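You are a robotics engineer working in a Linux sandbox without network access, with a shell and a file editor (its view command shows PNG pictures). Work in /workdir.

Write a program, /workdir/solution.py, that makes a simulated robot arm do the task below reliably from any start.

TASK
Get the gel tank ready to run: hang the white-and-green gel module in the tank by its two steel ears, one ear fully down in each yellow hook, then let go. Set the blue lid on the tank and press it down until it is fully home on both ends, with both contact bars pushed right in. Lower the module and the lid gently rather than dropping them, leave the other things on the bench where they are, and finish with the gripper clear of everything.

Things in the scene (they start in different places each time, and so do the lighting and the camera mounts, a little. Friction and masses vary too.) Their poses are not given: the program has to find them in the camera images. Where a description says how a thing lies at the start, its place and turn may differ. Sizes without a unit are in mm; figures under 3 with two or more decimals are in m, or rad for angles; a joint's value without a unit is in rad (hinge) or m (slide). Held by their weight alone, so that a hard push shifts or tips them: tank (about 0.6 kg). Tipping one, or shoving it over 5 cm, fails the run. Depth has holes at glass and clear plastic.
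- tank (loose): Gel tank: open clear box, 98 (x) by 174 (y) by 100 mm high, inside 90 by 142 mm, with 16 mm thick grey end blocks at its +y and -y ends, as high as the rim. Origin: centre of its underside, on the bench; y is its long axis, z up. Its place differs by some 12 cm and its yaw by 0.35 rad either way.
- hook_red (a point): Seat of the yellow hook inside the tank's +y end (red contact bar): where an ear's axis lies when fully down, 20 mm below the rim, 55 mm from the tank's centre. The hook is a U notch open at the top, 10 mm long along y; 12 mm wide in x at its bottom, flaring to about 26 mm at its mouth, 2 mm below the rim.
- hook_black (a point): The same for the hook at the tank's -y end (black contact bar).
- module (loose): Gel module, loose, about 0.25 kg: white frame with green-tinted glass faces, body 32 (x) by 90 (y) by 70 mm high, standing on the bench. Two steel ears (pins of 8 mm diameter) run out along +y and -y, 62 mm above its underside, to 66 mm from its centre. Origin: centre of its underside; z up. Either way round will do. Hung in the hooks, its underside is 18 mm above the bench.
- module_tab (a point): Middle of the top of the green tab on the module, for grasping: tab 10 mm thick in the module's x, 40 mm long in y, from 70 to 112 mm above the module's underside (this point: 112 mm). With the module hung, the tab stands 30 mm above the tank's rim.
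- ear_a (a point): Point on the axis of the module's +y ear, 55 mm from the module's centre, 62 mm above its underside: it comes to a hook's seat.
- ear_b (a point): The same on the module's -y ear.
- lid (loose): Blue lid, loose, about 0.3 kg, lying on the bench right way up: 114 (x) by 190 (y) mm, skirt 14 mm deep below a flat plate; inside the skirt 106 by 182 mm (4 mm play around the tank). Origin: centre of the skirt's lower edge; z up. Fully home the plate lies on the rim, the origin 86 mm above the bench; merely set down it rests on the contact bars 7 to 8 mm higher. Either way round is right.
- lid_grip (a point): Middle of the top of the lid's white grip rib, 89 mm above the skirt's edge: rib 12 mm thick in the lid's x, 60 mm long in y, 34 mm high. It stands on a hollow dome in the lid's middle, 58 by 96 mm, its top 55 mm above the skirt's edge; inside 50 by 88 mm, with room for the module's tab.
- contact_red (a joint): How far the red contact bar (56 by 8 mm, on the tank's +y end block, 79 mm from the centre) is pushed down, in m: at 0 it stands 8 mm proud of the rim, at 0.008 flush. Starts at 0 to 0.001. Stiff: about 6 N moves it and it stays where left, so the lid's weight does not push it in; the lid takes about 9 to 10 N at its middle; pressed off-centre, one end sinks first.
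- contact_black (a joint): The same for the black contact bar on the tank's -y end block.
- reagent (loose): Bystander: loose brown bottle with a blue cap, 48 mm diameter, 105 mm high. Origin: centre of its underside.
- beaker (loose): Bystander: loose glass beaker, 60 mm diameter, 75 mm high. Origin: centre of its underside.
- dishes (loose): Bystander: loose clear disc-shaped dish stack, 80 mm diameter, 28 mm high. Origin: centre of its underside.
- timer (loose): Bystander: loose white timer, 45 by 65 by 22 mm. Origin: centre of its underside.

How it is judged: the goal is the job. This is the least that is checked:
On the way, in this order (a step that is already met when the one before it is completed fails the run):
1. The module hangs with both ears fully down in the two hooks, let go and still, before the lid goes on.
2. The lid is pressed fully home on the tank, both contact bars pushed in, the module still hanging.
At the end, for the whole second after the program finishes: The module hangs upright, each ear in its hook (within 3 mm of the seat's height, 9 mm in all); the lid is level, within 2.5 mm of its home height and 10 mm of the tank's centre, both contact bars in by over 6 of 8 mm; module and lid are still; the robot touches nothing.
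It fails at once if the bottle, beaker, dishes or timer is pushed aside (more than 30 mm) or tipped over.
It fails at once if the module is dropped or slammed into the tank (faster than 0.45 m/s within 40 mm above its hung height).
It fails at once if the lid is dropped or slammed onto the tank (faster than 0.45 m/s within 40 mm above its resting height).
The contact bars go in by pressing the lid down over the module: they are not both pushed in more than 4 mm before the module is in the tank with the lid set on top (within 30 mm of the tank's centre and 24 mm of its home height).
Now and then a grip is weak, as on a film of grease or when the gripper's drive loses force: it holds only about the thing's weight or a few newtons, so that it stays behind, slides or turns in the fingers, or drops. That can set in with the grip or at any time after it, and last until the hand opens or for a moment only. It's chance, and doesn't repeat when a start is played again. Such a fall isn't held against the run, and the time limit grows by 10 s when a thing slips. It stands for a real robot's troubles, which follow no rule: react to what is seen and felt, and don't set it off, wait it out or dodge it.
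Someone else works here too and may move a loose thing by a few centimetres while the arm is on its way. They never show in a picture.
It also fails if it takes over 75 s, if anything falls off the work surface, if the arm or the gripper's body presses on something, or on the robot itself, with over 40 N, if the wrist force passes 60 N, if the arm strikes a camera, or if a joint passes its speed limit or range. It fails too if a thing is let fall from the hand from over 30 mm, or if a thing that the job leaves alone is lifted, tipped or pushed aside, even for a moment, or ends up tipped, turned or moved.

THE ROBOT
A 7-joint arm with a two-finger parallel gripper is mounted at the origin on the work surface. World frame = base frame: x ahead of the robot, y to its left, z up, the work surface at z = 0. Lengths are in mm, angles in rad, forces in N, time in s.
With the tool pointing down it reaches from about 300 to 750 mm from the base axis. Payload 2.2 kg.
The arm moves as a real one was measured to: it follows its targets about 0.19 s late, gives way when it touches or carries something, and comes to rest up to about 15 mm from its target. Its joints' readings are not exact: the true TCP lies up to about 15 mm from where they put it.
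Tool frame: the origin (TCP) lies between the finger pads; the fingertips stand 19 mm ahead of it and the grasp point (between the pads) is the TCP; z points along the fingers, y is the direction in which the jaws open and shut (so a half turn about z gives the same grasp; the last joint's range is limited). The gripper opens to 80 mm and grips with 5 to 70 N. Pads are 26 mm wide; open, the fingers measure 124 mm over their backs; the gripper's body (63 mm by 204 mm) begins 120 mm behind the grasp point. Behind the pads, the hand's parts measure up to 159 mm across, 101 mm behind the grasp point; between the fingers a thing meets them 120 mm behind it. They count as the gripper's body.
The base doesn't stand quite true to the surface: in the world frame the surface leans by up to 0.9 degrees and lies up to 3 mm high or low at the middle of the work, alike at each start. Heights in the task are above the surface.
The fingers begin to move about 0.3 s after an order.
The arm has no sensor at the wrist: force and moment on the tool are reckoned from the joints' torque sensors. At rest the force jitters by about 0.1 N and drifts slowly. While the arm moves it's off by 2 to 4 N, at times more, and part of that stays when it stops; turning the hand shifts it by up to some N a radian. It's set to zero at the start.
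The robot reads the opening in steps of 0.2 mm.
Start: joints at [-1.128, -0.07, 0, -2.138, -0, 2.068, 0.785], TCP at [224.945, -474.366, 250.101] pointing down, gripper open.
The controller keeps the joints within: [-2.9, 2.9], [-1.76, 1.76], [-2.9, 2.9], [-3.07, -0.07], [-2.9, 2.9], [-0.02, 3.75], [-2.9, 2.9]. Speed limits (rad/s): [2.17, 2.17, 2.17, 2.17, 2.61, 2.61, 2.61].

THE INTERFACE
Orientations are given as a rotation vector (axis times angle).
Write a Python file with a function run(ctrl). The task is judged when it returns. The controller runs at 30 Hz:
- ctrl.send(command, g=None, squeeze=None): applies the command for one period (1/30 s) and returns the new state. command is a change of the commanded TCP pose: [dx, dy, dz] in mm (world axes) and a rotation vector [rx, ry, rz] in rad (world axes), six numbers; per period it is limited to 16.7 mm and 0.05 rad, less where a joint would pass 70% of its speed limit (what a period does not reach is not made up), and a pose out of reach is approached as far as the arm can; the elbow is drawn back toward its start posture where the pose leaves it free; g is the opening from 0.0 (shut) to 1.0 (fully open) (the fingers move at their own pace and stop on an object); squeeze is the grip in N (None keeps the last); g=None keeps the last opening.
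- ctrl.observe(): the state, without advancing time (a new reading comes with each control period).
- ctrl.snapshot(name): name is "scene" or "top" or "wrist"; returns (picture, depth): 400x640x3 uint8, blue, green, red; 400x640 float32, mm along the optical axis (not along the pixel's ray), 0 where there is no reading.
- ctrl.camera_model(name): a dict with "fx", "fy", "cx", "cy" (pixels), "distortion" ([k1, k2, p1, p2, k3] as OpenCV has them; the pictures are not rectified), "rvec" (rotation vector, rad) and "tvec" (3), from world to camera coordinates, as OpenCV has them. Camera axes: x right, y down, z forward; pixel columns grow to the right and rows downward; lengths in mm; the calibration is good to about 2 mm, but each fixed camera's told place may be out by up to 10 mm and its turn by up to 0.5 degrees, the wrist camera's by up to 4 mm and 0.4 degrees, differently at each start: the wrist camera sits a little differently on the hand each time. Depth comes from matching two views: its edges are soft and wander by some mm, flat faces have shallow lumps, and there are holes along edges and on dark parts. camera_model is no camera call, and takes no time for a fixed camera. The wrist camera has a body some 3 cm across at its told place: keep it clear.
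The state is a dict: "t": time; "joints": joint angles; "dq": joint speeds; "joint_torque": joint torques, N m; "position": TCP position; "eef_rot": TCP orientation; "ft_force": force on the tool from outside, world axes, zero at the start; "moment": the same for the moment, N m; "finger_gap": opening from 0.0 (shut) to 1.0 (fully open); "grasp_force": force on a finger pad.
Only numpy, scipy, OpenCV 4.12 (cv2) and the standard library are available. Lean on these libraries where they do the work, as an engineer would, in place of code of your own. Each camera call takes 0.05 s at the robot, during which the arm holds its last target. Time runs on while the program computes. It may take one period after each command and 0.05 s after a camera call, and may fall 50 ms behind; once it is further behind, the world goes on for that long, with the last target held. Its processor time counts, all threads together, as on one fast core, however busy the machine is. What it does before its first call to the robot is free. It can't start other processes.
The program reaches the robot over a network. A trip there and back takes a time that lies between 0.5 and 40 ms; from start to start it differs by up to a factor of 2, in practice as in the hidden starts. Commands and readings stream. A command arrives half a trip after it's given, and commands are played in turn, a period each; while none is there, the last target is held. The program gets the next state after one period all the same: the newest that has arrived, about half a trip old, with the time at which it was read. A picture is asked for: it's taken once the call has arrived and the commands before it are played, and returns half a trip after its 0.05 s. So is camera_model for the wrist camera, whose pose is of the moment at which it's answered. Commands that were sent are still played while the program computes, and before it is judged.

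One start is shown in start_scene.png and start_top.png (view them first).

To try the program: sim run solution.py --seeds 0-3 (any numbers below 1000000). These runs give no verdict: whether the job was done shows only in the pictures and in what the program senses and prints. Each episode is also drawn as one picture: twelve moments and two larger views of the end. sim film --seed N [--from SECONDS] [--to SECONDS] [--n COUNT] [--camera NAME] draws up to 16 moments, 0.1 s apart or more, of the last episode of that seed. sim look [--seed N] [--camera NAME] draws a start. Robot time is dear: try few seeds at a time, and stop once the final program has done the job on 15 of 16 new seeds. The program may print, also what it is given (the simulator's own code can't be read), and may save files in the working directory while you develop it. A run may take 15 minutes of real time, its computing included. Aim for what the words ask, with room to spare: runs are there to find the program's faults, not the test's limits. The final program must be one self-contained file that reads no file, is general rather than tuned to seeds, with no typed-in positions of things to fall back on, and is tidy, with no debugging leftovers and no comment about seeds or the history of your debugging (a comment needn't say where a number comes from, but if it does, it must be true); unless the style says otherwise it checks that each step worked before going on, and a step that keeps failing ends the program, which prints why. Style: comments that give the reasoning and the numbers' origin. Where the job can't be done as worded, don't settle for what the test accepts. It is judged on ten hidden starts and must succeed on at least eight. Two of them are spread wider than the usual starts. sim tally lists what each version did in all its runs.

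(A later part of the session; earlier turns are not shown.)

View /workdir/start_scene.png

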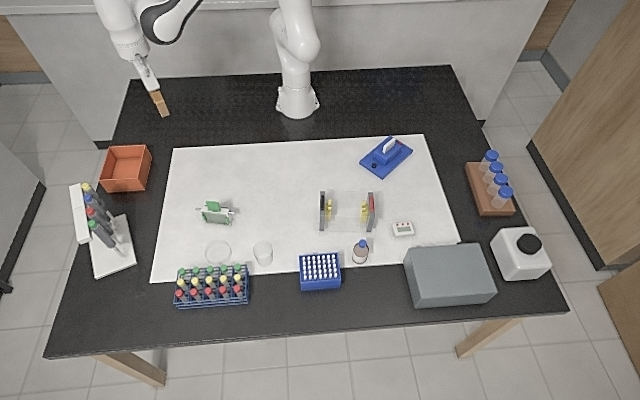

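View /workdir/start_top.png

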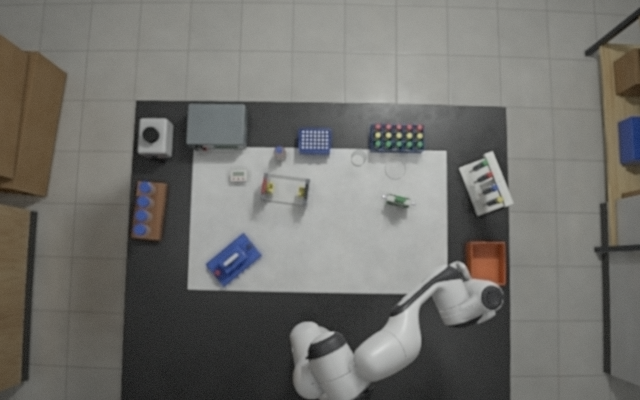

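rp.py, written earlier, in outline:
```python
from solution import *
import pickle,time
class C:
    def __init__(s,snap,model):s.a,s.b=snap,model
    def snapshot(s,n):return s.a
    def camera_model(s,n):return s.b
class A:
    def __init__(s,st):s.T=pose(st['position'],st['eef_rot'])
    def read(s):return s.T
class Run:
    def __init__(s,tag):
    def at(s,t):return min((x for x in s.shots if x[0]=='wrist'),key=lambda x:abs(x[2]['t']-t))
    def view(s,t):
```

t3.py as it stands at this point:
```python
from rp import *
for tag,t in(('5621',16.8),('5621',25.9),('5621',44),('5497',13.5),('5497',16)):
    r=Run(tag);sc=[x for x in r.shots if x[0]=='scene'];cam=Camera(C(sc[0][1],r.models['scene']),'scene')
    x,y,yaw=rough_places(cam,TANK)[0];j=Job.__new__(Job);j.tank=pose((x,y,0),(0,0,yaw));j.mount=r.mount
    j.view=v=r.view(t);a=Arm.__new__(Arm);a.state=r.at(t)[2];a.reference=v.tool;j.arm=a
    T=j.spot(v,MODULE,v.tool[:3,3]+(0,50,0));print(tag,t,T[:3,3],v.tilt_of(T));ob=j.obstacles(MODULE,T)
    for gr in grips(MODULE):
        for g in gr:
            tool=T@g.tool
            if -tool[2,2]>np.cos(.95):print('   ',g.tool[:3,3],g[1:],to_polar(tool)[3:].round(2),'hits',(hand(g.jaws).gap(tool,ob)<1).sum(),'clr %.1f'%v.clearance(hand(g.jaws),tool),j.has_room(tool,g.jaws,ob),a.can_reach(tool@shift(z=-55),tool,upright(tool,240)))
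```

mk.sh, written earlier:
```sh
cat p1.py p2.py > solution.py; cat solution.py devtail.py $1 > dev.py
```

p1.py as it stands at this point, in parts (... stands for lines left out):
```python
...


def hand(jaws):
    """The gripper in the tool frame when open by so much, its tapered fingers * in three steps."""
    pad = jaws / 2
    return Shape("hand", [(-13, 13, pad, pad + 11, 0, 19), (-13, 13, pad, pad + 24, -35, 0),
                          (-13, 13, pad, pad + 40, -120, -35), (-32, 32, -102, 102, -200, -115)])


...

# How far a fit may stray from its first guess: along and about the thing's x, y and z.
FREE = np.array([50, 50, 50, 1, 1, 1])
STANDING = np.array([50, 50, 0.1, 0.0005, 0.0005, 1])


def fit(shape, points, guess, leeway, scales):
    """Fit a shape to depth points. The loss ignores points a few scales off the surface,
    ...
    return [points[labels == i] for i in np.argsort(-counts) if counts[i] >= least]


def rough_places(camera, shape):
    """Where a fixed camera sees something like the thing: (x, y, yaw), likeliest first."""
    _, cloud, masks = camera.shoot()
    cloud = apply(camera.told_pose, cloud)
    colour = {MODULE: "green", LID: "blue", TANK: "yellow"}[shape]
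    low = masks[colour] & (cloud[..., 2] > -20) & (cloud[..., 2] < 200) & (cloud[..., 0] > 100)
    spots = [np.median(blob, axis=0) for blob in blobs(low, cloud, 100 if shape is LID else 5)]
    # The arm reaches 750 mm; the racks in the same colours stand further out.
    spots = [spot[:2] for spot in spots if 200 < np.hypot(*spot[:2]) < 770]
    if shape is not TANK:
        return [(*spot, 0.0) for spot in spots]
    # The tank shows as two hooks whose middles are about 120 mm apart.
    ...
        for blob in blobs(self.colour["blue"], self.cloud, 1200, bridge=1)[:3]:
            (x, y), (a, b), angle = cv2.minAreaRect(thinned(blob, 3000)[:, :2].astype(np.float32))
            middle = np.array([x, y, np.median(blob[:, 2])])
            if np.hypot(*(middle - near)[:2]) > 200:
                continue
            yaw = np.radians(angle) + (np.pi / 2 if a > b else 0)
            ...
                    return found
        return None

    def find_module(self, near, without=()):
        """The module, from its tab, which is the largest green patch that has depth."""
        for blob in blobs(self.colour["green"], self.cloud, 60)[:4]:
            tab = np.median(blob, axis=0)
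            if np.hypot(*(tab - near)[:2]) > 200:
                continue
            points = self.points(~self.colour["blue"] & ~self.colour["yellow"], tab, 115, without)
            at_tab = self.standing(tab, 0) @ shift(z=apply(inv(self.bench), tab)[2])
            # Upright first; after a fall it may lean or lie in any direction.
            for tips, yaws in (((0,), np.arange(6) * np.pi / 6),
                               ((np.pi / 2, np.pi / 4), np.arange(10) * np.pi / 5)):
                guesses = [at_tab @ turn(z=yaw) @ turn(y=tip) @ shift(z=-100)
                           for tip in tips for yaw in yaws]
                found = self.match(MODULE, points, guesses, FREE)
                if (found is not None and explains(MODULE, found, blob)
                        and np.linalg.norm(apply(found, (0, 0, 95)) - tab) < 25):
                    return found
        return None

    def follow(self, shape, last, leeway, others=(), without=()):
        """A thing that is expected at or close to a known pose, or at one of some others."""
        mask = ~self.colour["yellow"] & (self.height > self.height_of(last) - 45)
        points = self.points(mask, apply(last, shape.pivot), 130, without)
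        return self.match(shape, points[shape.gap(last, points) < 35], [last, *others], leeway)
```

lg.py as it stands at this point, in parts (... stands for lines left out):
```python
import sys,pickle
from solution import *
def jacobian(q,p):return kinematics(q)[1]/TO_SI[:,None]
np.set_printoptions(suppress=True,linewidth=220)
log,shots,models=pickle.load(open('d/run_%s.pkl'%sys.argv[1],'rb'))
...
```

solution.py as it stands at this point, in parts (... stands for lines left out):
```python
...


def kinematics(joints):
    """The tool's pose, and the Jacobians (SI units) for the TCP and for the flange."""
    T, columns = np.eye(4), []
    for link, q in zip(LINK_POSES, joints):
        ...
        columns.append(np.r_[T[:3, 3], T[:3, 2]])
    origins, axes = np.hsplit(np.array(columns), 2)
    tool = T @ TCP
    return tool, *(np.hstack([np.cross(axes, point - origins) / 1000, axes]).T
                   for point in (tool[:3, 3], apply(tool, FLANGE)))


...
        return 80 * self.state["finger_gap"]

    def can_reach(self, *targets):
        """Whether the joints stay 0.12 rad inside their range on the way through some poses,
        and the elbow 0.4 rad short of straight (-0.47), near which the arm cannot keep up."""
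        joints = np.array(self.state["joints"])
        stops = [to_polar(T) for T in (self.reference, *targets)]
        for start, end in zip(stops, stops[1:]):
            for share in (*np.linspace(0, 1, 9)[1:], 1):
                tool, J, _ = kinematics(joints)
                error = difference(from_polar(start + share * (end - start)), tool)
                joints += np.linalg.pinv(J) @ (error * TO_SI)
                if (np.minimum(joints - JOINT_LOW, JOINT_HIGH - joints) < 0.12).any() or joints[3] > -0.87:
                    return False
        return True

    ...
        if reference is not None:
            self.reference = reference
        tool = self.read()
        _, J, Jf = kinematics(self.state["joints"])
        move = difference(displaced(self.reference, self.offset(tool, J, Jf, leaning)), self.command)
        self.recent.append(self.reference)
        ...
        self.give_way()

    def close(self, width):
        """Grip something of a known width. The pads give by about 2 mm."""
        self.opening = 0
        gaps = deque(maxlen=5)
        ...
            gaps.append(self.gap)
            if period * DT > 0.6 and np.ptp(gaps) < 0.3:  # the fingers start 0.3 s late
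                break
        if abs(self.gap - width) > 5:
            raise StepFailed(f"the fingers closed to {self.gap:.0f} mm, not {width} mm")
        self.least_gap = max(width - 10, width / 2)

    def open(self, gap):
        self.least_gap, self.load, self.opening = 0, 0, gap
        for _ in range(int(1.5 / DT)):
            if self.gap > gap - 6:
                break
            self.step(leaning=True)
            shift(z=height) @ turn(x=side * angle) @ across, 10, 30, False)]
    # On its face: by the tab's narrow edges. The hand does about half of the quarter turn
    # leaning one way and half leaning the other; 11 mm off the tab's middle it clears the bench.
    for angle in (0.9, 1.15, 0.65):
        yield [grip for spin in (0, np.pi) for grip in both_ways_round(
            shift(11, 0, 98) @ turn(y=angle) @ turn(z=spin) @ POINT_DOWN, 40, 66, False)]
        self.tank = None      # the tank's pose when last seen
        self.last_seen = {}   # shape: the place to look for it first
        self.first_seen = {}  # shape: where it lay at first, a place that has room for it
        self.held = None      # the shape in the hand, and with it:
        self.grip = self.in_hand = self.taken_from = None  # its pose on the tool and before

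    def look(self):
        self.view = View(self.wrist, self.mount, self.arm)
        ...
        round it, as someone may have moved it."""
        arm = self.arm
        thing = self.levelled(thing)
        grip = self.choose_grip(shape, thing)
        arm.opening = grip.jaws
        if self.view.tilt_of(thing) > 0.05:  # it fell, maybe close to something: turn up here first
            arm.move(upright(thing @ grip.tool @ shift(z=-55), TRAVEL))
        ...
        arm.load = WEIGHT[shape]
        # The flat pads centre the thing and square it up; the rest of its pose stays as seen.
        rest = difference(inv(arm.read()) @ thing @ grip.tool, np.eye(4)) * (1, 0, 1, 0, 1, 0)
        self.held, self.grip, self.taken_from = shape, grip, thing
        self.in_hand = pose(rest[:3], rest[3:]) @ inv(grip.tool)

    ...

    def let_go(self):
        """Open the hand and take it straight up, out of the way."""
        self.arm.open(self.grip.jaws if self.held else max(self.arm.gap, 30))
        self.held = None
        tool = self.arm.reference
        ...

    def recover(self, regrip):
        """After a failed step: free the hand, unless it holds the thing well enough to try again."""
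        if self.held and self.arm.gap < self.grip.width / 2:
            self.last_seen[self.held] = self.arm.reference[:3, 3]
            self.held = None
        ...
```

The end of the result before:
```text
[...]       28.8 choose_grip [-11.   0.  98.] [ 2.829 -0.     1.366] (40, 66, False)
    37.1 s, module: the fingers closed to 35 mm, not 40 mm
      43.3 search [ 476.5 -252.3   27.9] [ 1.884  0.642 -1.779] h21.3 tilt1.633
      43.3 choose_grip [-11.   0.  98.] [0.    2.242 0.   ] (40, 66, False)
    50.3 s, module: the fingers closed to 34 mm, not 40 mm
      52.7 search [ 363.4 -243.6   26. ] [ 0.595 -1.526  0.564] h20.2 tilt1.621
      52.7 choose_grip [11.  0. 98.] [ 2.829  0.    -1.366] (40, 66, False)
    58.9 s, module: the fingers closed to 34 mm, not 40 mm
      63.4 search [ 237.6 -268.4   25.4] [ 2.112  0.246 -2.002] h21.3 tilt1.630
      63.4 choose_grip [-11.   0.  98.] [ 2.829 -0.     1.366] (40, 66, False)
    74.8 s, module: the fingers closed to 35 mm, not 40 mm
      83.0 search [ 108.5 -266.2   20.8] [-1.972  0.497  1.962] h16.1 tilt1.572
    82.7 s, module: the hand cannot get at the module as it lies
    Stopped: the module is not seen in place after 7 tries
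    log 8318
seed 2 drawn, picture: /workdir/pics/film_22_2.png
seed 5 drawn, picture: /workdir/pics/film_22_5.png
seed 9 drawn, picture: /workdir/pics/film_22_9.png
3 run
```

```bash
cd /workdir; cat > t4.py <<'E'
from rp import *
import sys
m0=View.match
def m(s,sh,P,g,*a):
    t=time.time();x=m0(s,sh,P,g,*a)
    if sh is MODULE:print('     ',sh.name,len(P),len(g),None if x is None else (x[:3,3].round(),round(s.tilt_of(x),2)),round(time.time()-t,2))
    return x
View.match=m
o=[];PP=[]
for tag,t0,t1 in(('5621',12,30),('8318',11,17.5)):
    r=Run(tag)
    for x in r.shots:
        if t0<x[2]['t']<t1:
            print(tag,x[0],round(x[2]['t'],1),x[2]['position'].round())
            if x[0]!='wrist':continue
            v=r.view(x[2]['t']);print('   ',[(len(b),np.median(b,0).round()) for b in blobs(v.colour['green'],v.cloud,60)[:4]])
            T=v.find_module(v.tool[:3,3]+(0,50,0));o.append(draw(v,[(MODULE,T)])[:,640:1280])
while len(o)%3:o.append(o[0]*0)
cv2.imwrite('a.png',np.vstack([np.hstack(o[i:i+3]) for i in range(0,len(o),3)]))
r=Run('8318');v=r.view(17);T=v.find_module(np.array([525,-163,0]));im=np.full((700,1500,3),255,'u1')
k=v.good&(v.height>2);Q=apply(inv(T),v.cloud[k]);c=v.im[k];k=(abs(Q[:,1])<70)&(abs(Q[:,2]-55)<62);Q,c=Q[k],c[k]
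for u,w,ou,ov in((1,2,380,650),(0,2,900,650),(0,1,1250,350)):
    for q,cc in zip(Q,c):cv2.circle(im,(int(ou+q[u]*5),int(ov-q[w]*5)),1,[int(a*.7) for a in cc],-1)
    for ce,h in zip(MODULE.centres,MODULE.halves):cv2.rectangle(im,(int(ou+(ce-h)[u]*5),int(ov-(ce-h)[w]*5)),(int(ou+(ce+h)[u]*5),int(ov-(ce+h)[w]*5)),(255,0,255))
cv2.imwrite('b.png',im)
E
OMP_NUM_THREADS=1 python3 t4.py
```

View /workdir/a.png

View /workdir/b.png

```text
5621 wrist 13.8 [602.  58. 209.]
    [(1103, array([399., 160.,  19.], dtype=float32)), (258, array([467., 160.,  33.], dtype=float32)), (190, array([419., 224.,  30.], dtype=float32))]
      module 2787 6 None 0.12
      module 2787 20 None 0.3
5621 scene 14.1 [602.  62. 210.]
5621 wrist 15.5 [389. 127. 211.]
    [(1042, array([400., 162.,  24.], dtype=float32)), (192, array([422., 226.,  35.], dtype=float32)), (137, array([466., 161.,  38.], dtype=float32))]
      module 2189 6 None 0.18
      module 2189 20 (array([473., 212.,  20.]), np.float64(1.58)) 0.37
5621 wrist 17.2 [472. 162. 207.]
    [(928, array([399., 163.,  23.], dtype=float32)), (156, array([422., 227.,  35.], dtype=float32)), (147, array([467., 162.,  37.], dtype=float32))]
      module 1951 6 None 0.18
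      module 1951 20 (array([474., 217.,  23.]), np.float64(1.6)) 0.5
5621 wrist 18.6 [474. 167. 208.]
    [(895, array([399., 162.,  23.], dtype=float32)), (149, array([421., 225.,  34.], dtype=float32)), (147, array([466., 162.,  37.], dtype=float32))]
      module 1892 6 None 0.09
      module 1892 20 None 0.27
      module 1888 6 None 0.12
      module 1888 20 None 0.28
      module 1897 6 None 0.1
      module 1897 20 None 0.29
5621 scene 19.4 [475. 167. 209.]
5621 wrist 20.5 [385. 121. 210.]
    [(1067, array([399., 161.,  24.], dtype=float32)), (192, array([420., 225.,  35.], dtype=float32)), (140, array([467., 161.,  38.], dtype=float32))]
      module 2237 6 None 0.11
      module 2237 20 None 0.28
      module 2237 6 None 0.12
      module 2237 20 None 0.29
      module 2238 6 None 0.11
      module 2238 20 None 0.28
5621 wrist 22.4 [451. 125. 208.]
    [(1040, array([399., 161.,  23.], dtype=float32)), (178, array([420., 224.,  35.], dtype=float32)), (159, array([467., 161.,  36.], dtype=float32))]
      module 2149 6 None 0.11
      module 2149 20 None 0.3
      module 2143 6 None 0.12
      module 2143 20 None 0.28
      module 2149 6 None 0.12
      module 2149 20 None 0.31
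5621 top 23.1 [452. 126. 209.]
5621 scene 23.6 [454. 126. 230.]
5621 wrist 24.6 [382. 121. 210.]
    [(1074, array([399., 162.,  24.], dtype=float32)), (200, array([421., 225.,  36.], dtype=float32)), (147, array([468., 161.,  38.], dtype=float32))]
      module 2273 6 None 0.12
      module 2273 20 None 0.29
      module 2272 6 None 0.12
      module 2272 20 None 0.32
      module 2272 6 None 0.11
      module 2272 20 None 0.32
5621 wrist 26.3 [449. 125. 208.]
    [(1032, array([399., 161.,  23.], dtype=float32)), (177, array([421., 225.,  35.], dtype=float32)), (163, array([466., 161.,  37.], dtype=float32))]
      module 2156 6 None 0.12
      module 2156 20 None 0.29
      module 2156 6 None 0.12
      module 2156 20 None 0.28
      module 2158 6 None 0.11
      module 2158 20 None 0.29
5621 top 27.1 [450. 125. 209.]
5621 scene 27.6 [452. 126. 230.]
5621 wrist 28.6 [381. 121. 210.]
    [(1070, array([399., 162.,  24.], dtype=float32)), (198, array([420., 225.,  36.], dtype=float32)), (140, array([467., 162.,  38.], dtype=float32))]
      module 2260 6 None 0.11
      module 2260 20 (array([475., 215.,  25.]), np.float64(1.62)) 0.35
8318 wrist 12.9 [ 628. -196.  207.]
    [(1266, array([511., -74.,  24.], dtype=float32)), (287, array([ 769., -227.,   94.], dtype=float32)), (244, array([ 560., -122.,   38.], dtype=float32)), (168, array([ 481., -135.,   38.], dtype=float32))]
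      module 3000 6 None 0.2
      module 3000 20 (array([ 526., -163.,   22.]), np.float64(1.57)) 0.4
8318 scene 13.9 [ 629. -195.  210.]
8318 wrist 15.1 [ 505. -109.  212.]
    [(1077, array([511., -74.,  26.], dtype=float32)), (284, array([ 769., -227.,   94.], dtype=float32)), (136, array([ 559., -121.,   40.], dtype=float32)), (120, array([ 481., -135.,   39.], dtype=float32))]
      module 3000 6 None 0.12
      module 3000 20 None 0.27
      module 3000 6 None 0.11
      module 3000 20 None 0.29
      module 2140 6 None 0.12
      module 2140 20 None 0.43
8318 wrist 16.8 [ 473. -173.  210.]
    [(1218, array([508., -74.,  26.], dtype=float32)), (355, array([ 768., -226.,   93.], dtype=float32)), (342, array([ 768., -266.,   93.], dtype=float32)), (321, array([ 767., -306.,   94.], dtype=float32))]
      module 3000 6 None 0.18
      module 3000 20 None 0.45
      module 3000 6 None 0.11
      module 3000 20 None 0.27
Traceback (most recent call last):
ValueError: not enough values to unpack (expected 2, got 0)

During handling of the above exception, another exception occurred:

Traceback (most recent call last):
  File "/workdir/t4.py", line 21, in <module>
    k=v.good&(v.height>2);Q=apply(inv(T),v.cloud[k]);c=v.im[k];k=(abs(Q[:,1])<70)&(abs(Q[:,2]-55)<62);Q,c=Q[k],c[k]
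                                  ~~~^^^
numpy.linalg.LinAlgError: 0-dimensional array given. Array must be at least two-dimensional
```

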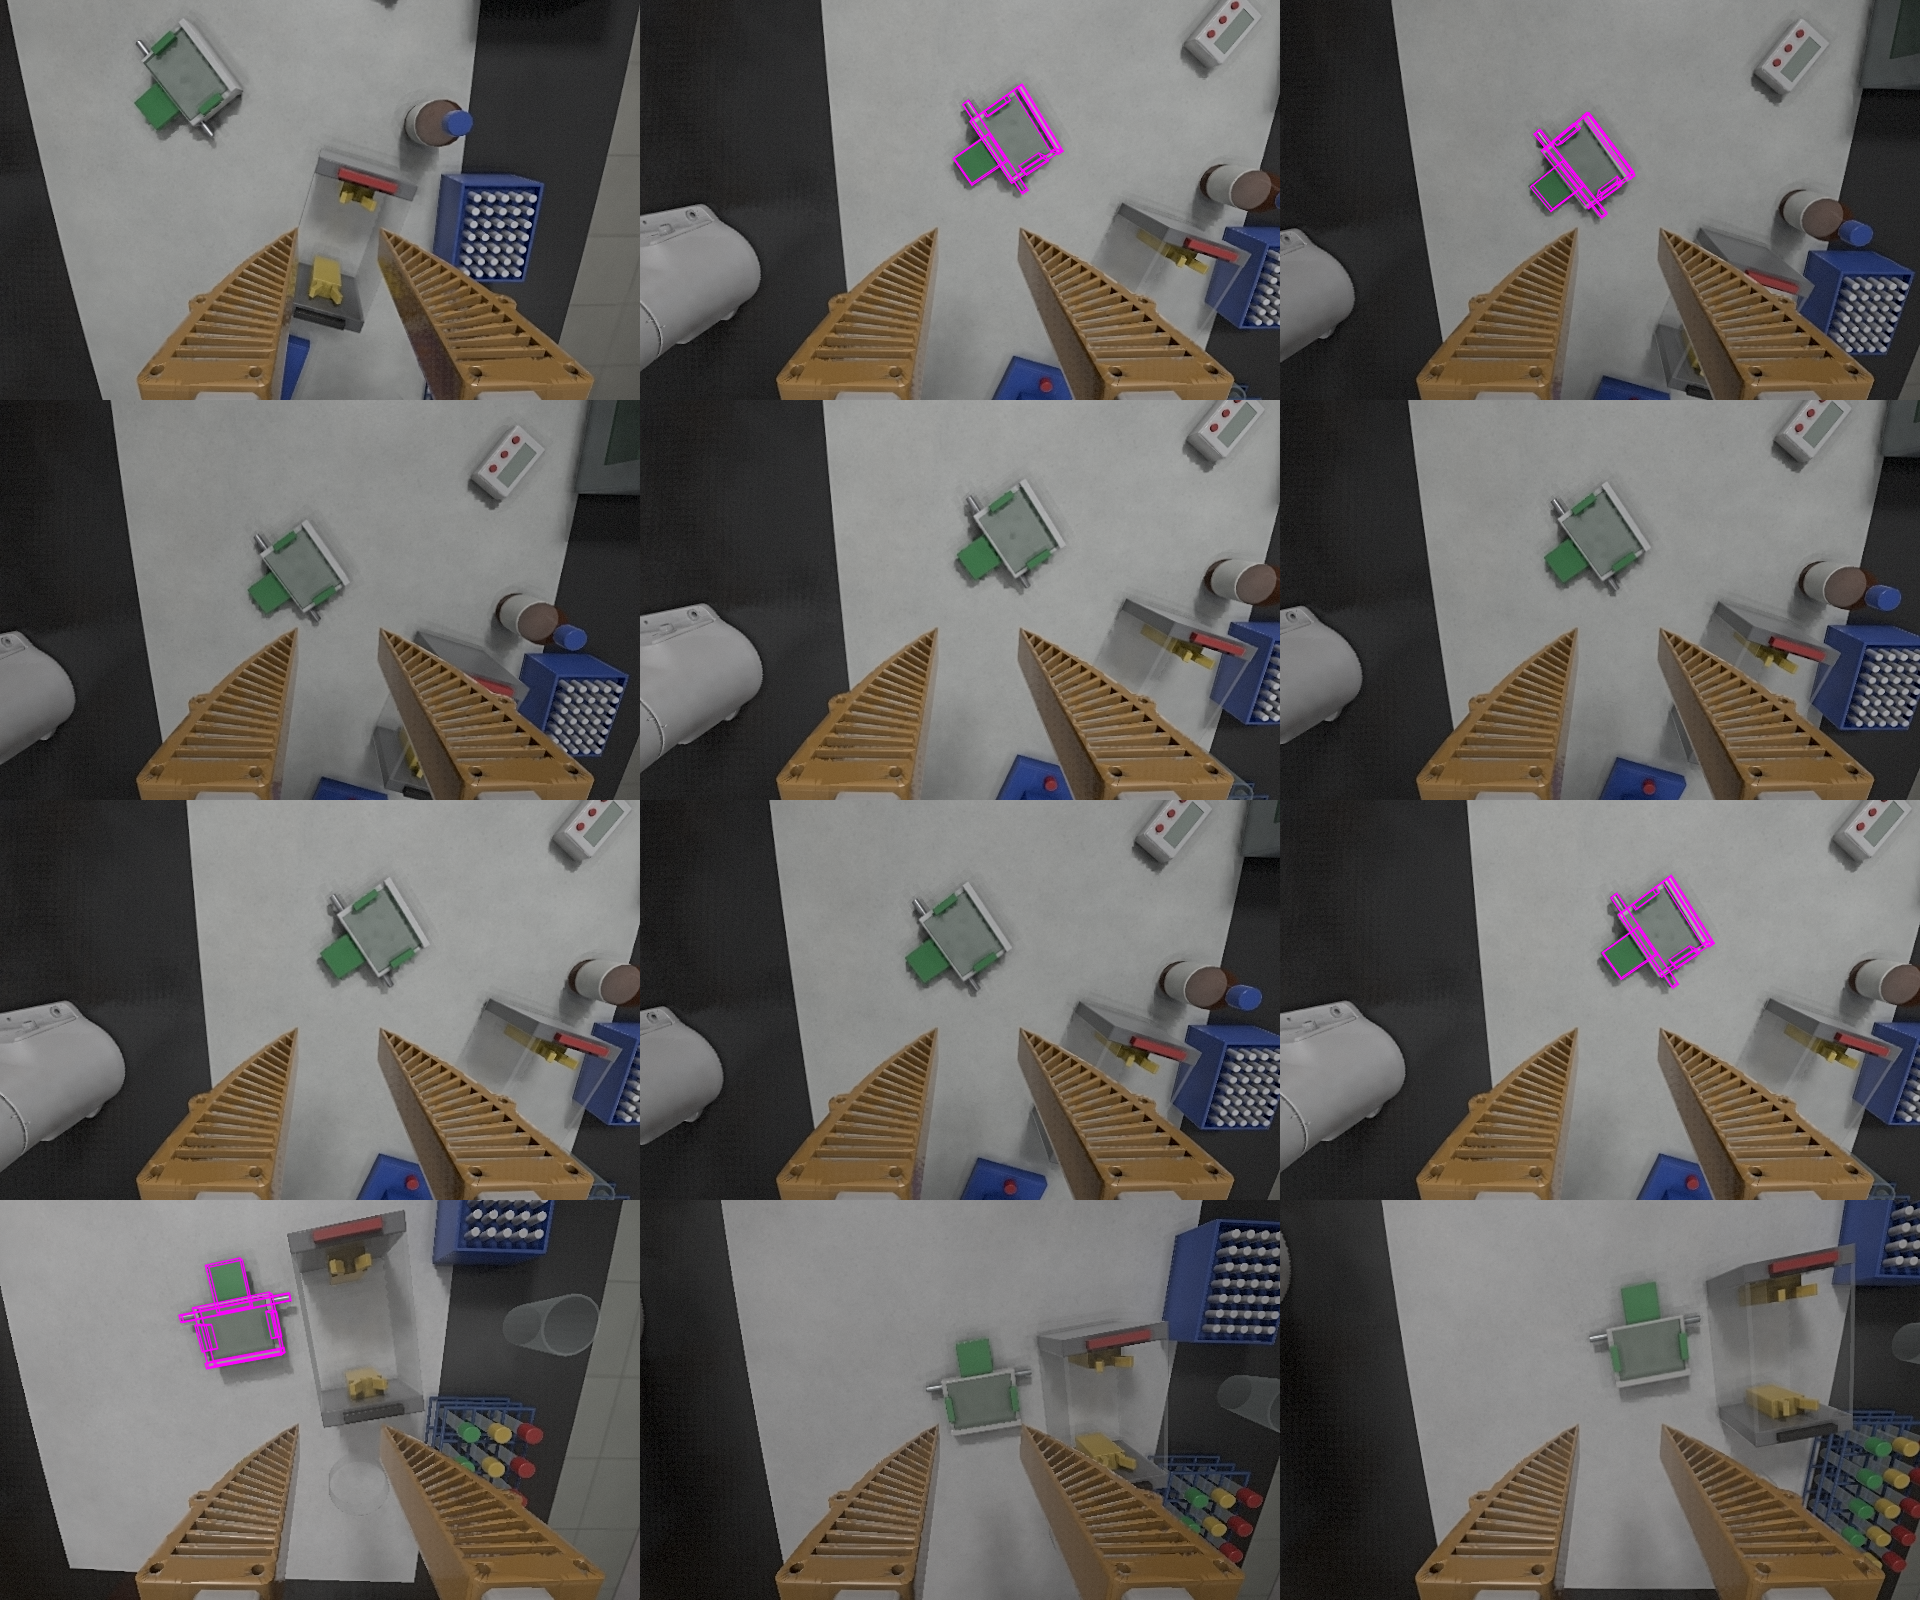

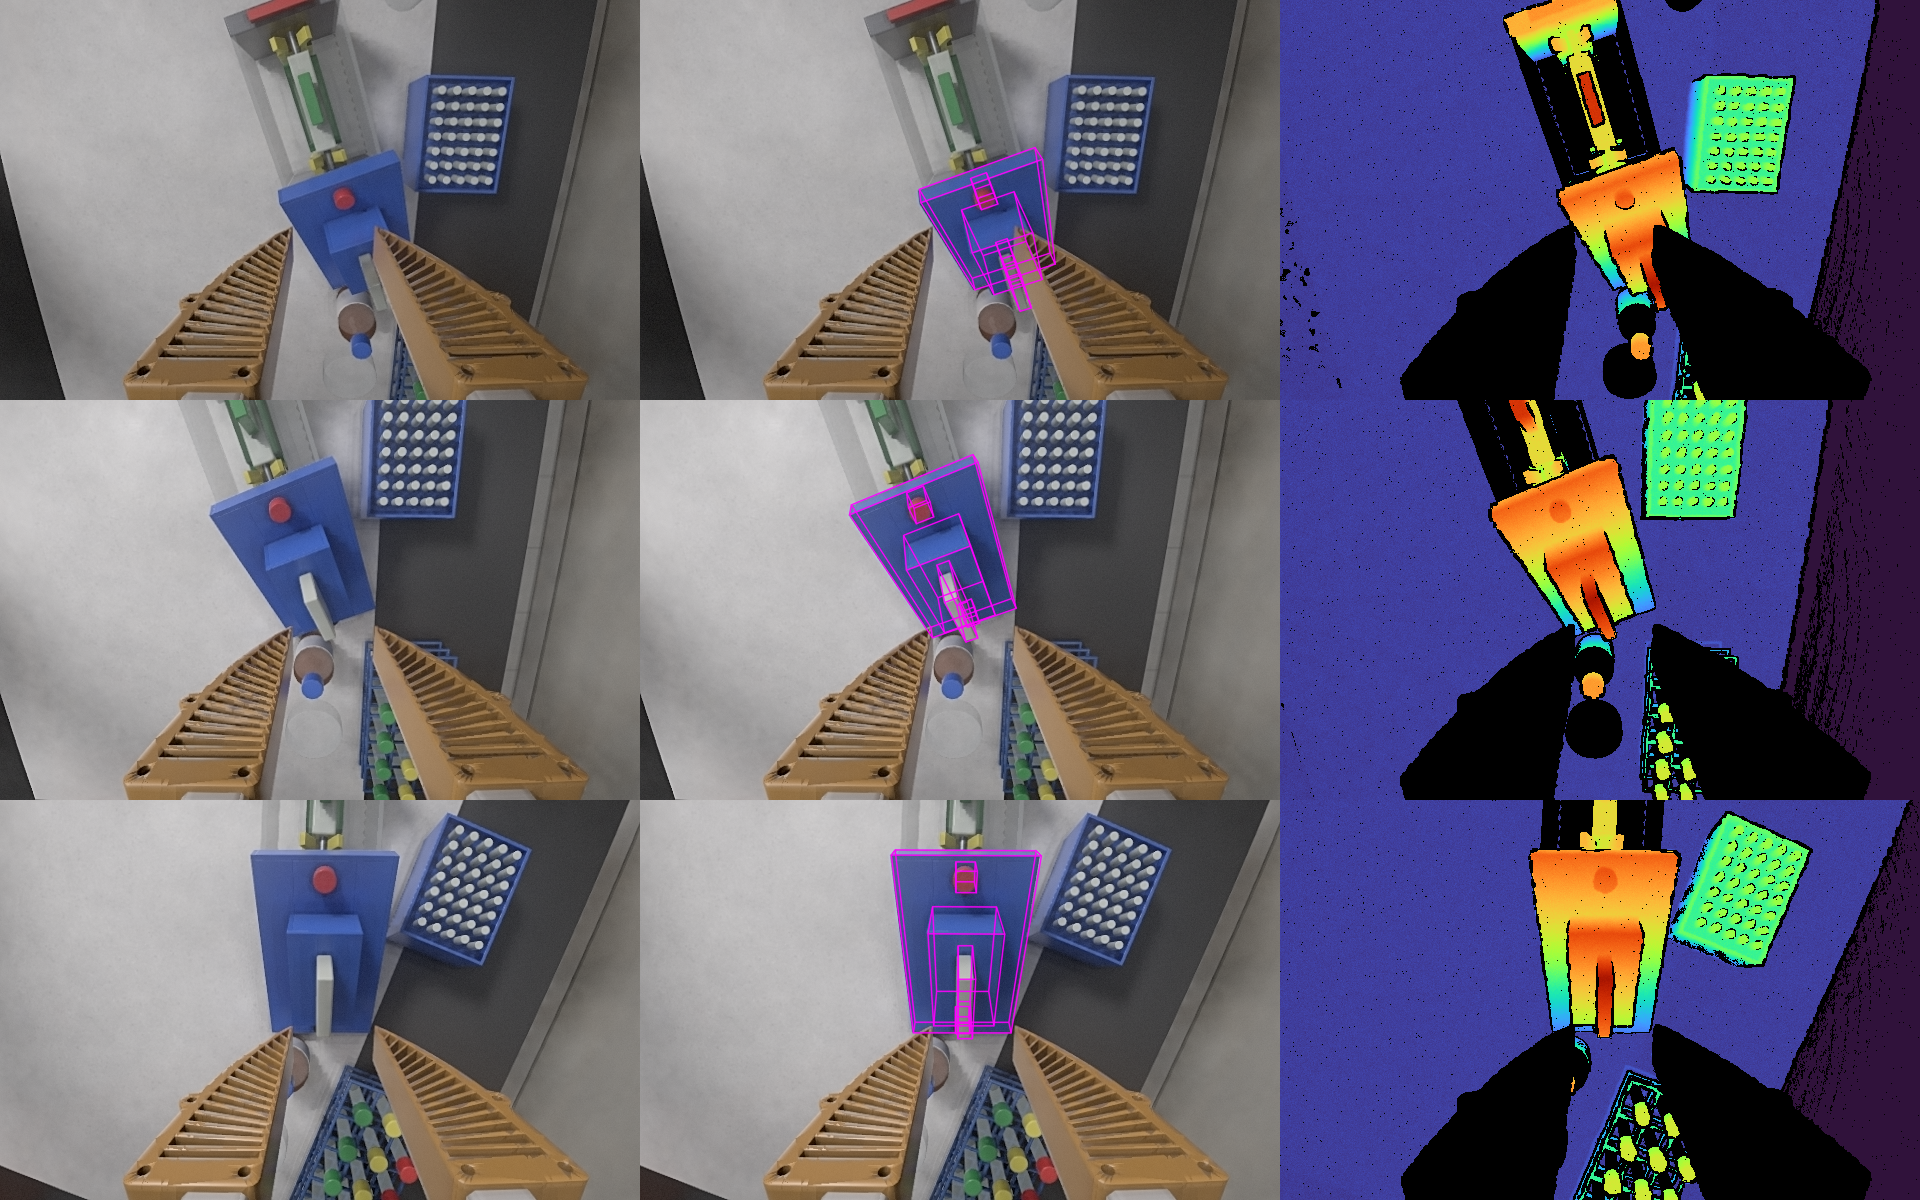

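```bash
cd /workdir; python3 - <<'E'
s=open('p1.py').read()
def rep(a,b):
    global s
    assert a in s,a
    s=s.replace(a,b)
a=s.index('    def find_module');b=s.index('    def follow')
s=s[:a]+'''    def find_module(self, near, without=()):
        """The module, from its tab, which is its largest green patch that has depth."""
        patches = [(np.median(blob, axis=0), blob) for blob in blobs(self.colour["green"], self.cloud, 60)]
        patches = [(tab, blob) for tab, blob in patches if in_reach(tab) and np.hypot(*(tab - near)[:2]) < 300]
        for tab, blob in patches[:2]:
            points = self.points(~self.colour["blue"] & ~self.colour["yellow"], tab, 115, without)
            for guesses, leeway in self.module_guesses(tab):
                found = self.match(MODULE, points, guesses, leeway)
                if (found is not None and explains(MODULE, found, blob)
                        and np.linalg.norm(apply(found, (0, 0, 95)) - tab) < 25):
                    return found
        return None

    def module_guesses(self, tab):
        """Groups of poses, with their leeway, that put the module's tab at a point. Each lies a
        little under that point, since a fit that starts above it may catch it from beneath."""
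        def tipped(height, tips, yaws):
            return [self.standing(tab, yaw) @ shift(z=height) @ turn(*tip) @ shift(z=-95)
                    for tip in tips for yaw in yaws]

        height, circle = apply(inv(self.bench), tab)[2], np.arange(12) * np.pi / 6
        if height < 30:
            yield tipped(16, [(0, np.pi / 2)], circle), LYING
        if height > 80:
            yield tipped(height - 15, [(0, 0)], circle[:6]), FREE
        # After a fall it may lean on something, toward a face or toward an ear.
        yield tipped(height - 8, [(0, 0.6), (0, 1.3), (0.6, 0), (1.3, 0)], circle[::2]), FREE
        yield tipped(height - 8, [(0, 0.6), (0, 1.3), (0.6, 0), (1.3, 0)], circle[1::2]), FREE

'''+s[b:]
rep('''0.0005, 0.0005, 1])
''','''0.0005, 0.0005, 1])
LYING = np.array([0.3, 50, 50, 1, 0.003, 0.003])
''')
rep('''    # The arm reaches 750 mm; the racks in the same colours stand further out.
    spots = [spot[:2] for spot in spots if 200 < np.hypot(*spot[:2]) < 770]
''','''    spots = [spot[:2] for spot in spots if in_reach(spot)]
''')
rep(" & (cloud[..., 0] > 100)","")
rep('''def rough_places(''','''def in_reach(point):
    """Ahead of the arm, which reaches 750 mm. The racks in the same colours stand further out."""
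    return point[0] > 100 and 200 < np.hypot(*point[:2]) < 770


def rough_places(''')
rep('''    """The gripper in the tool frame when open by so much, its tapered fingers * in three steps."""''','''    """The gripper in the tool frame when open by so much: its tapered fingers * in three steps,
    its body, and a generous box for the wrist."""''')
rep('''(-32, 32, -102, 102, -200, -115)])''','''(-32, 32, -102, 102, -200, -115),
                          (-60, 60, -60, 60, -360, -190)])''')
rep("np.hypot(*(middle - near)[:2]) > 200","not in_reach(middle) or np.hypot(*(middle - near)[:2]) > 300")
open('p1.py','w').write(s)
s=open('p2.py').read()
rep("for angle in (0.9, 1.15, 0.65):","for angle in (0.9, 1.15, 0.65, 1.4):")
rep('''"""The tool's pose, and the Jacobians (SI units) for the TCP and for the flange."""''','''"""The tool's pose, the joints' places, and the Jacobians (SI) of the TCP and the flange."""''')
rep('''    return tool, *(np.hstack([np.cross(axes, point - origins) / 1000, axes]).T
                   for point''','''    return tool, origins, *(np.hstack([np.cross(axes, point - origins) / 1000, axes]).T
                            for point''')
rep("tool, J, _ = kinematics(joints)","tool, origins, J, _ = kinematics(joints)")
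rep("_, J, Jf = kinematics(","*_, J, Jf = kinematics(")
rep('''                if (np.minimum(joints - JOINT_LOW, JOINT_HIGH - joints) < 0.12).any() or joints[3] > -0.87:
''','''                margin = np.minimum(joints - JOINT_LOW, JOINT_HIGH - joints).min()
                if margin < 0.1 or joints[3] > -0.87 or origins[5, 2] < 180:
''')
rep('''        """Whether the joints stay 0.12 rad inside their range on the way through some poses,
        and the elbow 0.4 rad short of straight (-0.47), near which the arm cannot keep up."""''','''        """Whether, on the way through some poses, the joints stay 0.1 rad inside their range,
        the elbow 0.4 rad short of straight (-0.47), near which the arm cannot keep up, and
        the wrist's centre high enough for its housing to pass over the things on the bench."""''')
rep('''        """Grip something of a known width. The pads give by about 2 mm."""''','''        """Grip something of a known width. The pads give by 2 mm on a face, by 6 mm on an edge."""''')
rep("if abs(self.gap - width) > 5:","if not max(width - 10, width / 2) < self.gap < width + 3:")
rep("self.least_gap = max(width - 10, width / 2)","self.least_gap = self.gap / 2")
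rep('''        grip = self.choose_grip(shape, thing)
''','''        grip = self.grip = self.choose_grip(shape, thing)
''')
rep("self.held, self.grip, self.taken_from = shape, grip, thing","self.held, self.taken_from = shape, thing")
rep("self.arm.open(self.grip.jaws if self.held else max(self.arm.gap, 30))","self.arm.open(self.grip.jaws if self.grip else JAWS)")
rep("self.arm.gap < self.grip.width / 2:","not self.arm.least_gap:")
rep("            if self.gap > gap - 6:","            if self.gap > gap - 4:")
rep('''        self.held = None      # the shape in the hand, and with it:
        self.grip = self.in_hand = self.taken_from = None  # its pose on the tool and before
''','''        self.grip = None      # the grip last chosen
        self.held = None      # the shape in the hand
        self.in_hand = None   # its pose in the tool frame
        self.taken_from = None  # its pose before it was picked up
''')
open('p2.py','w').write(s)
t=open('lg.py').read().replace("kinematics(q)[1]","kinematics(q)[2]");open('lg.py','w').write(t)
E
sh mk.sh h.py; OMP_NUM_THREADS=1 python3 t4.py | grep -v '\[(' ; sed -i "s/^for tag,t in.*/for tag,t in(('5621',15.5),('5621',17.2),('8318',15.1),('8318',43),('8318',52.5)):/" t3.py; python3 t3.py
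```

View /workdir/b.png

```text
5621 wrist 13.8 [602.  58. 209.]
      module 2787 12 (array([472., 213.,  15.]), np.float64(1.57)) 0.21
5621 scene 14.1 [602.  62. 210.]
5621 wrist 15.5 [389. 127. 211.]
      module 2189 12 (array([473., 212.,  20.]), np.float64(1.57)) 0.24
5621 wrist 17.2 [472. 162. 207.]
      module 1951 12 (array([472., 214.,  20.]), np.float64(1.57)) 0.23
5621 wrist 18.6 [474. 167. 208.]
      module 1892 12 (array([472., 214.,  19.]), np.float64(1.57)) 0.17
5621 scene 19.4 [475. 167. 209.]
5621 wrist 20.5 [385. 121. 210.]
      module 2237 12 (array([472., 212.,  20.]), np.float64(1.57)) 0.16
5621 wrist 22.4 [451. 125. 208.]
      module 2149 12 (array([472., 214.,  19.]), np.float64(1.57)) 0.16
5621 top 23.1 [452. 126. 209.]
5621 scene 23.6 [454. 126. 230.]
5621 wrist 24.6 [382. 121. 210.]
      module 2273 12 (array([472., 213.,  21.]), np.float64(1.57)) 0.16
5621 wrist 26.3 [449. 125. 208.]
      module 2156 12 (array([472., 213.,  19.]), np.float64(1.57)) 0.16
5621 top 27.1 [450. 125. 209.]
5621 scene 27.6 [452. 126. 230.]
5621 wrist 28.6 [381. 121. 210.]
      module 2260 12 (array([472., 212.,  21.]), np.float64(1.57)) 0.16
8318 wrist 12.9 [ 628. -196.  207.]
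      module 3000 12 (array([ 525., -163.,   22.]), np.float64(1.57)) 0.25
8318 scene 13.9 [ 629. -195.  210.]
8318 wrist 15.1 [ 505. -109.  212.]
      module 3000 12 (array([ 526., -163.,   24.]), np.float64(1.57)) 0.28
8318 wrist 16.8 [ 473. -173.  210.]
      module 3000 12 (array([ 525., -163.,   23.]), np.float64(1.57)) 0.21
      module 3000 12 (array([ 525., -163.,   23.]), np.float64(1.57)) 0.16
5621 15.5 [472.892 212.288  20.31 ] 1.5725474653932994
    [-11.   0.  98.] (40, 66, False) [-0.53  0.38 -0.57] hits 0 clr 3.6 True False
    [-11.   0.  98.] (40, 66, False) [ 2.61  0.38 -0.57] hits 0 clr 3.6 True False
    [-11.   0.  98.] (40, 66, False) [-0.53  0.23 -0.37] hits 0 clr 3.9 True False
    [-11.   0.  98.] (40, 66, False) [ 2.61  0.23 -0.37] hits 0 clr 3.9 True False
    [-11.   0.  98.] (40, 66, False) [-0.53  0.53 -0.77] hits 0 clr 4.8 True False
    [-11.   0.  98.] (40, 66, False) [ 2.61  0.53 -0.77] hits 0 clr 4.8 True False
    [-11.   0.  98.] (40, 66, False) [-0.54  0.09 -0.17] hits 0 clr 5.6 True True
    [-11.   0.  98.] (40, 66, False) [ 2.6   0.09 -0.17] hits 0 clr 5.6 True True
5621 17.2 [472.115 214.394  19.95 ] 1.5716997111024253
    [-11.   0.  98.] (40, 66, False) [-0.53  0.38 -0.57] hits 0 clr 3.7 True False
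    [-11.   0.  98.] (40, 66, False) [ 2.61  0.38 -0.57] hits 0 clr 3.7 True False
    [-11.   0.  98.] (40, 66, False) [-0.53  0.23 -0.37] hits 0 clr 4.0 True False
    [-11.   0.  98.] (40, 66, False) [ 2.61  0.23 -0.37] hits 0 clr 4.0 True False
    [-11.   0.  98.] (40, 66, False) [-0.53  0.53 -0.77] hits 0 clr 4.8 True False
    [-11.   0.  98.] (40, 66, False) [ 2.62  0.53 -0.77] hits 0 clr 4.8 True False
    [-11.   0.  98.] (40, 66, False) [-0.54  0.08 -0.17] hits 0 clr 5.7 True True
    [-11.   0.  98.] (40, 66, False) [ 2.6   0.08 -0.17] hits 0 clr 5.7 True True
8318 15.1 [ 525.915 -163.317   23.824] 1.5719907598016
    [-11.   0.  98.] (40, 66, False) [-2.05 -0.69 -0.14] hits 0 clr 3.6 True False
    [-11.   0.  98.] (40, 66, False) [ 1.09 -0.69 -0.14] hits 0 clr 3.6 True True
    [-11.   0.  98.] (40, 66, False) [-2.05 -0.44 -0.09] hits 0 clr 3.9 True False
    [-11.   0.  98.] (40, 66, False) [ 1.09 -0.44 -0.09] hits 0 clr 3.9 True True
    [-11.   0.  98.] (40, 66, False) [-2.05 -0.93 -0.18] hits 0 clr 4.7 True False
    [-11.   0.  98.] (40, 66, False) [ 1.09 -0.93 -0.18] hits 0 clr 4.7 True True
    [-11.   0.  98.] (40, 66, False) [-2.05 -0.19 -0.05] hits 0 clr 5.6 True True
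    [-11.   0.  98.] (40, 66, False) [ 1.09 -0.19 -0.05] hits 0 clr 5.6 True True
8318 43 [ 472.653 -254.416   22.36 ] 1.5716060770435119
    [-11.   0.  98.] (40, 66, False) [ 0.58  0.4  -0.53] hits 0 clr 3.7 True True
    [-11.   0.  98.] (40, 66, False) [-2.57  0.4  -0.53] hits 0 clr 3.7 True True
    [-11.   0.  98.] (40, 66, False) [ 0.57  0.24 -0.34] hits 0 clr 4.0 True True
    [-11.   0.  98.] (40, 66, False) [-2.57  0.24 -0.34] hits 0 clr 4.0 True True
    [-11.   0.  98.] (40, 66, False) [ 0.58  0.56 -0.72] hits 0 clr 4.8 True True
    [-11.   0.  98.] (40, 66, False) [-2.56  0.56 -0.72] hits 0 clr 4.8 True True
    [-11.   0.  98.] (40, 66, False) [ 0.57  0.08 -0.14] hits 0 clr 5.7 True True
    [-11.   0.  98.] (40, 66, False) [-2.57  0.08 -0.14] hits 0 clr 5.7 True True
8318 52.5 [ 360.016 -243.171   21.583] 1.5721345010324415
    [-11.   0.  98.] (40, 66, False) [ 0.84  0.45 -0.48] hits 0 clr 3.7 True True
    [-11.   0.  98.] (40, 66, False) [-2.3   0.45 -0.48] hits 0 clr 3.7 True True
    [-11.   0.  98.] (40, 66, False) [ 0.84  0.27 -0.3 ] hits 0 clr 4.0 True True
    [-11.   0.  98.] (40, 66, False) [-2.31  0.27 -0.3 ] hits 0 clr 4.0 True True
    [-11.   0.  98.] (40, 66, False) [ 0.84  0.63 -0.65] hits 0 clr 4.9 True True
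    [-11.   0.  98.] (40, 66, False) [-2.3   0.63 -0.65] hits 0 clr 4.9 True True
    [-11.   0.  98.] (40, 66, False) [ 0.83  0.09 -0.13] hits 0 clr 5.8 True True
    [-11.   0.  98.] (40, 66, False) [-2.31  0.09 -0.13] hits 0 clr 5.8 True True
```

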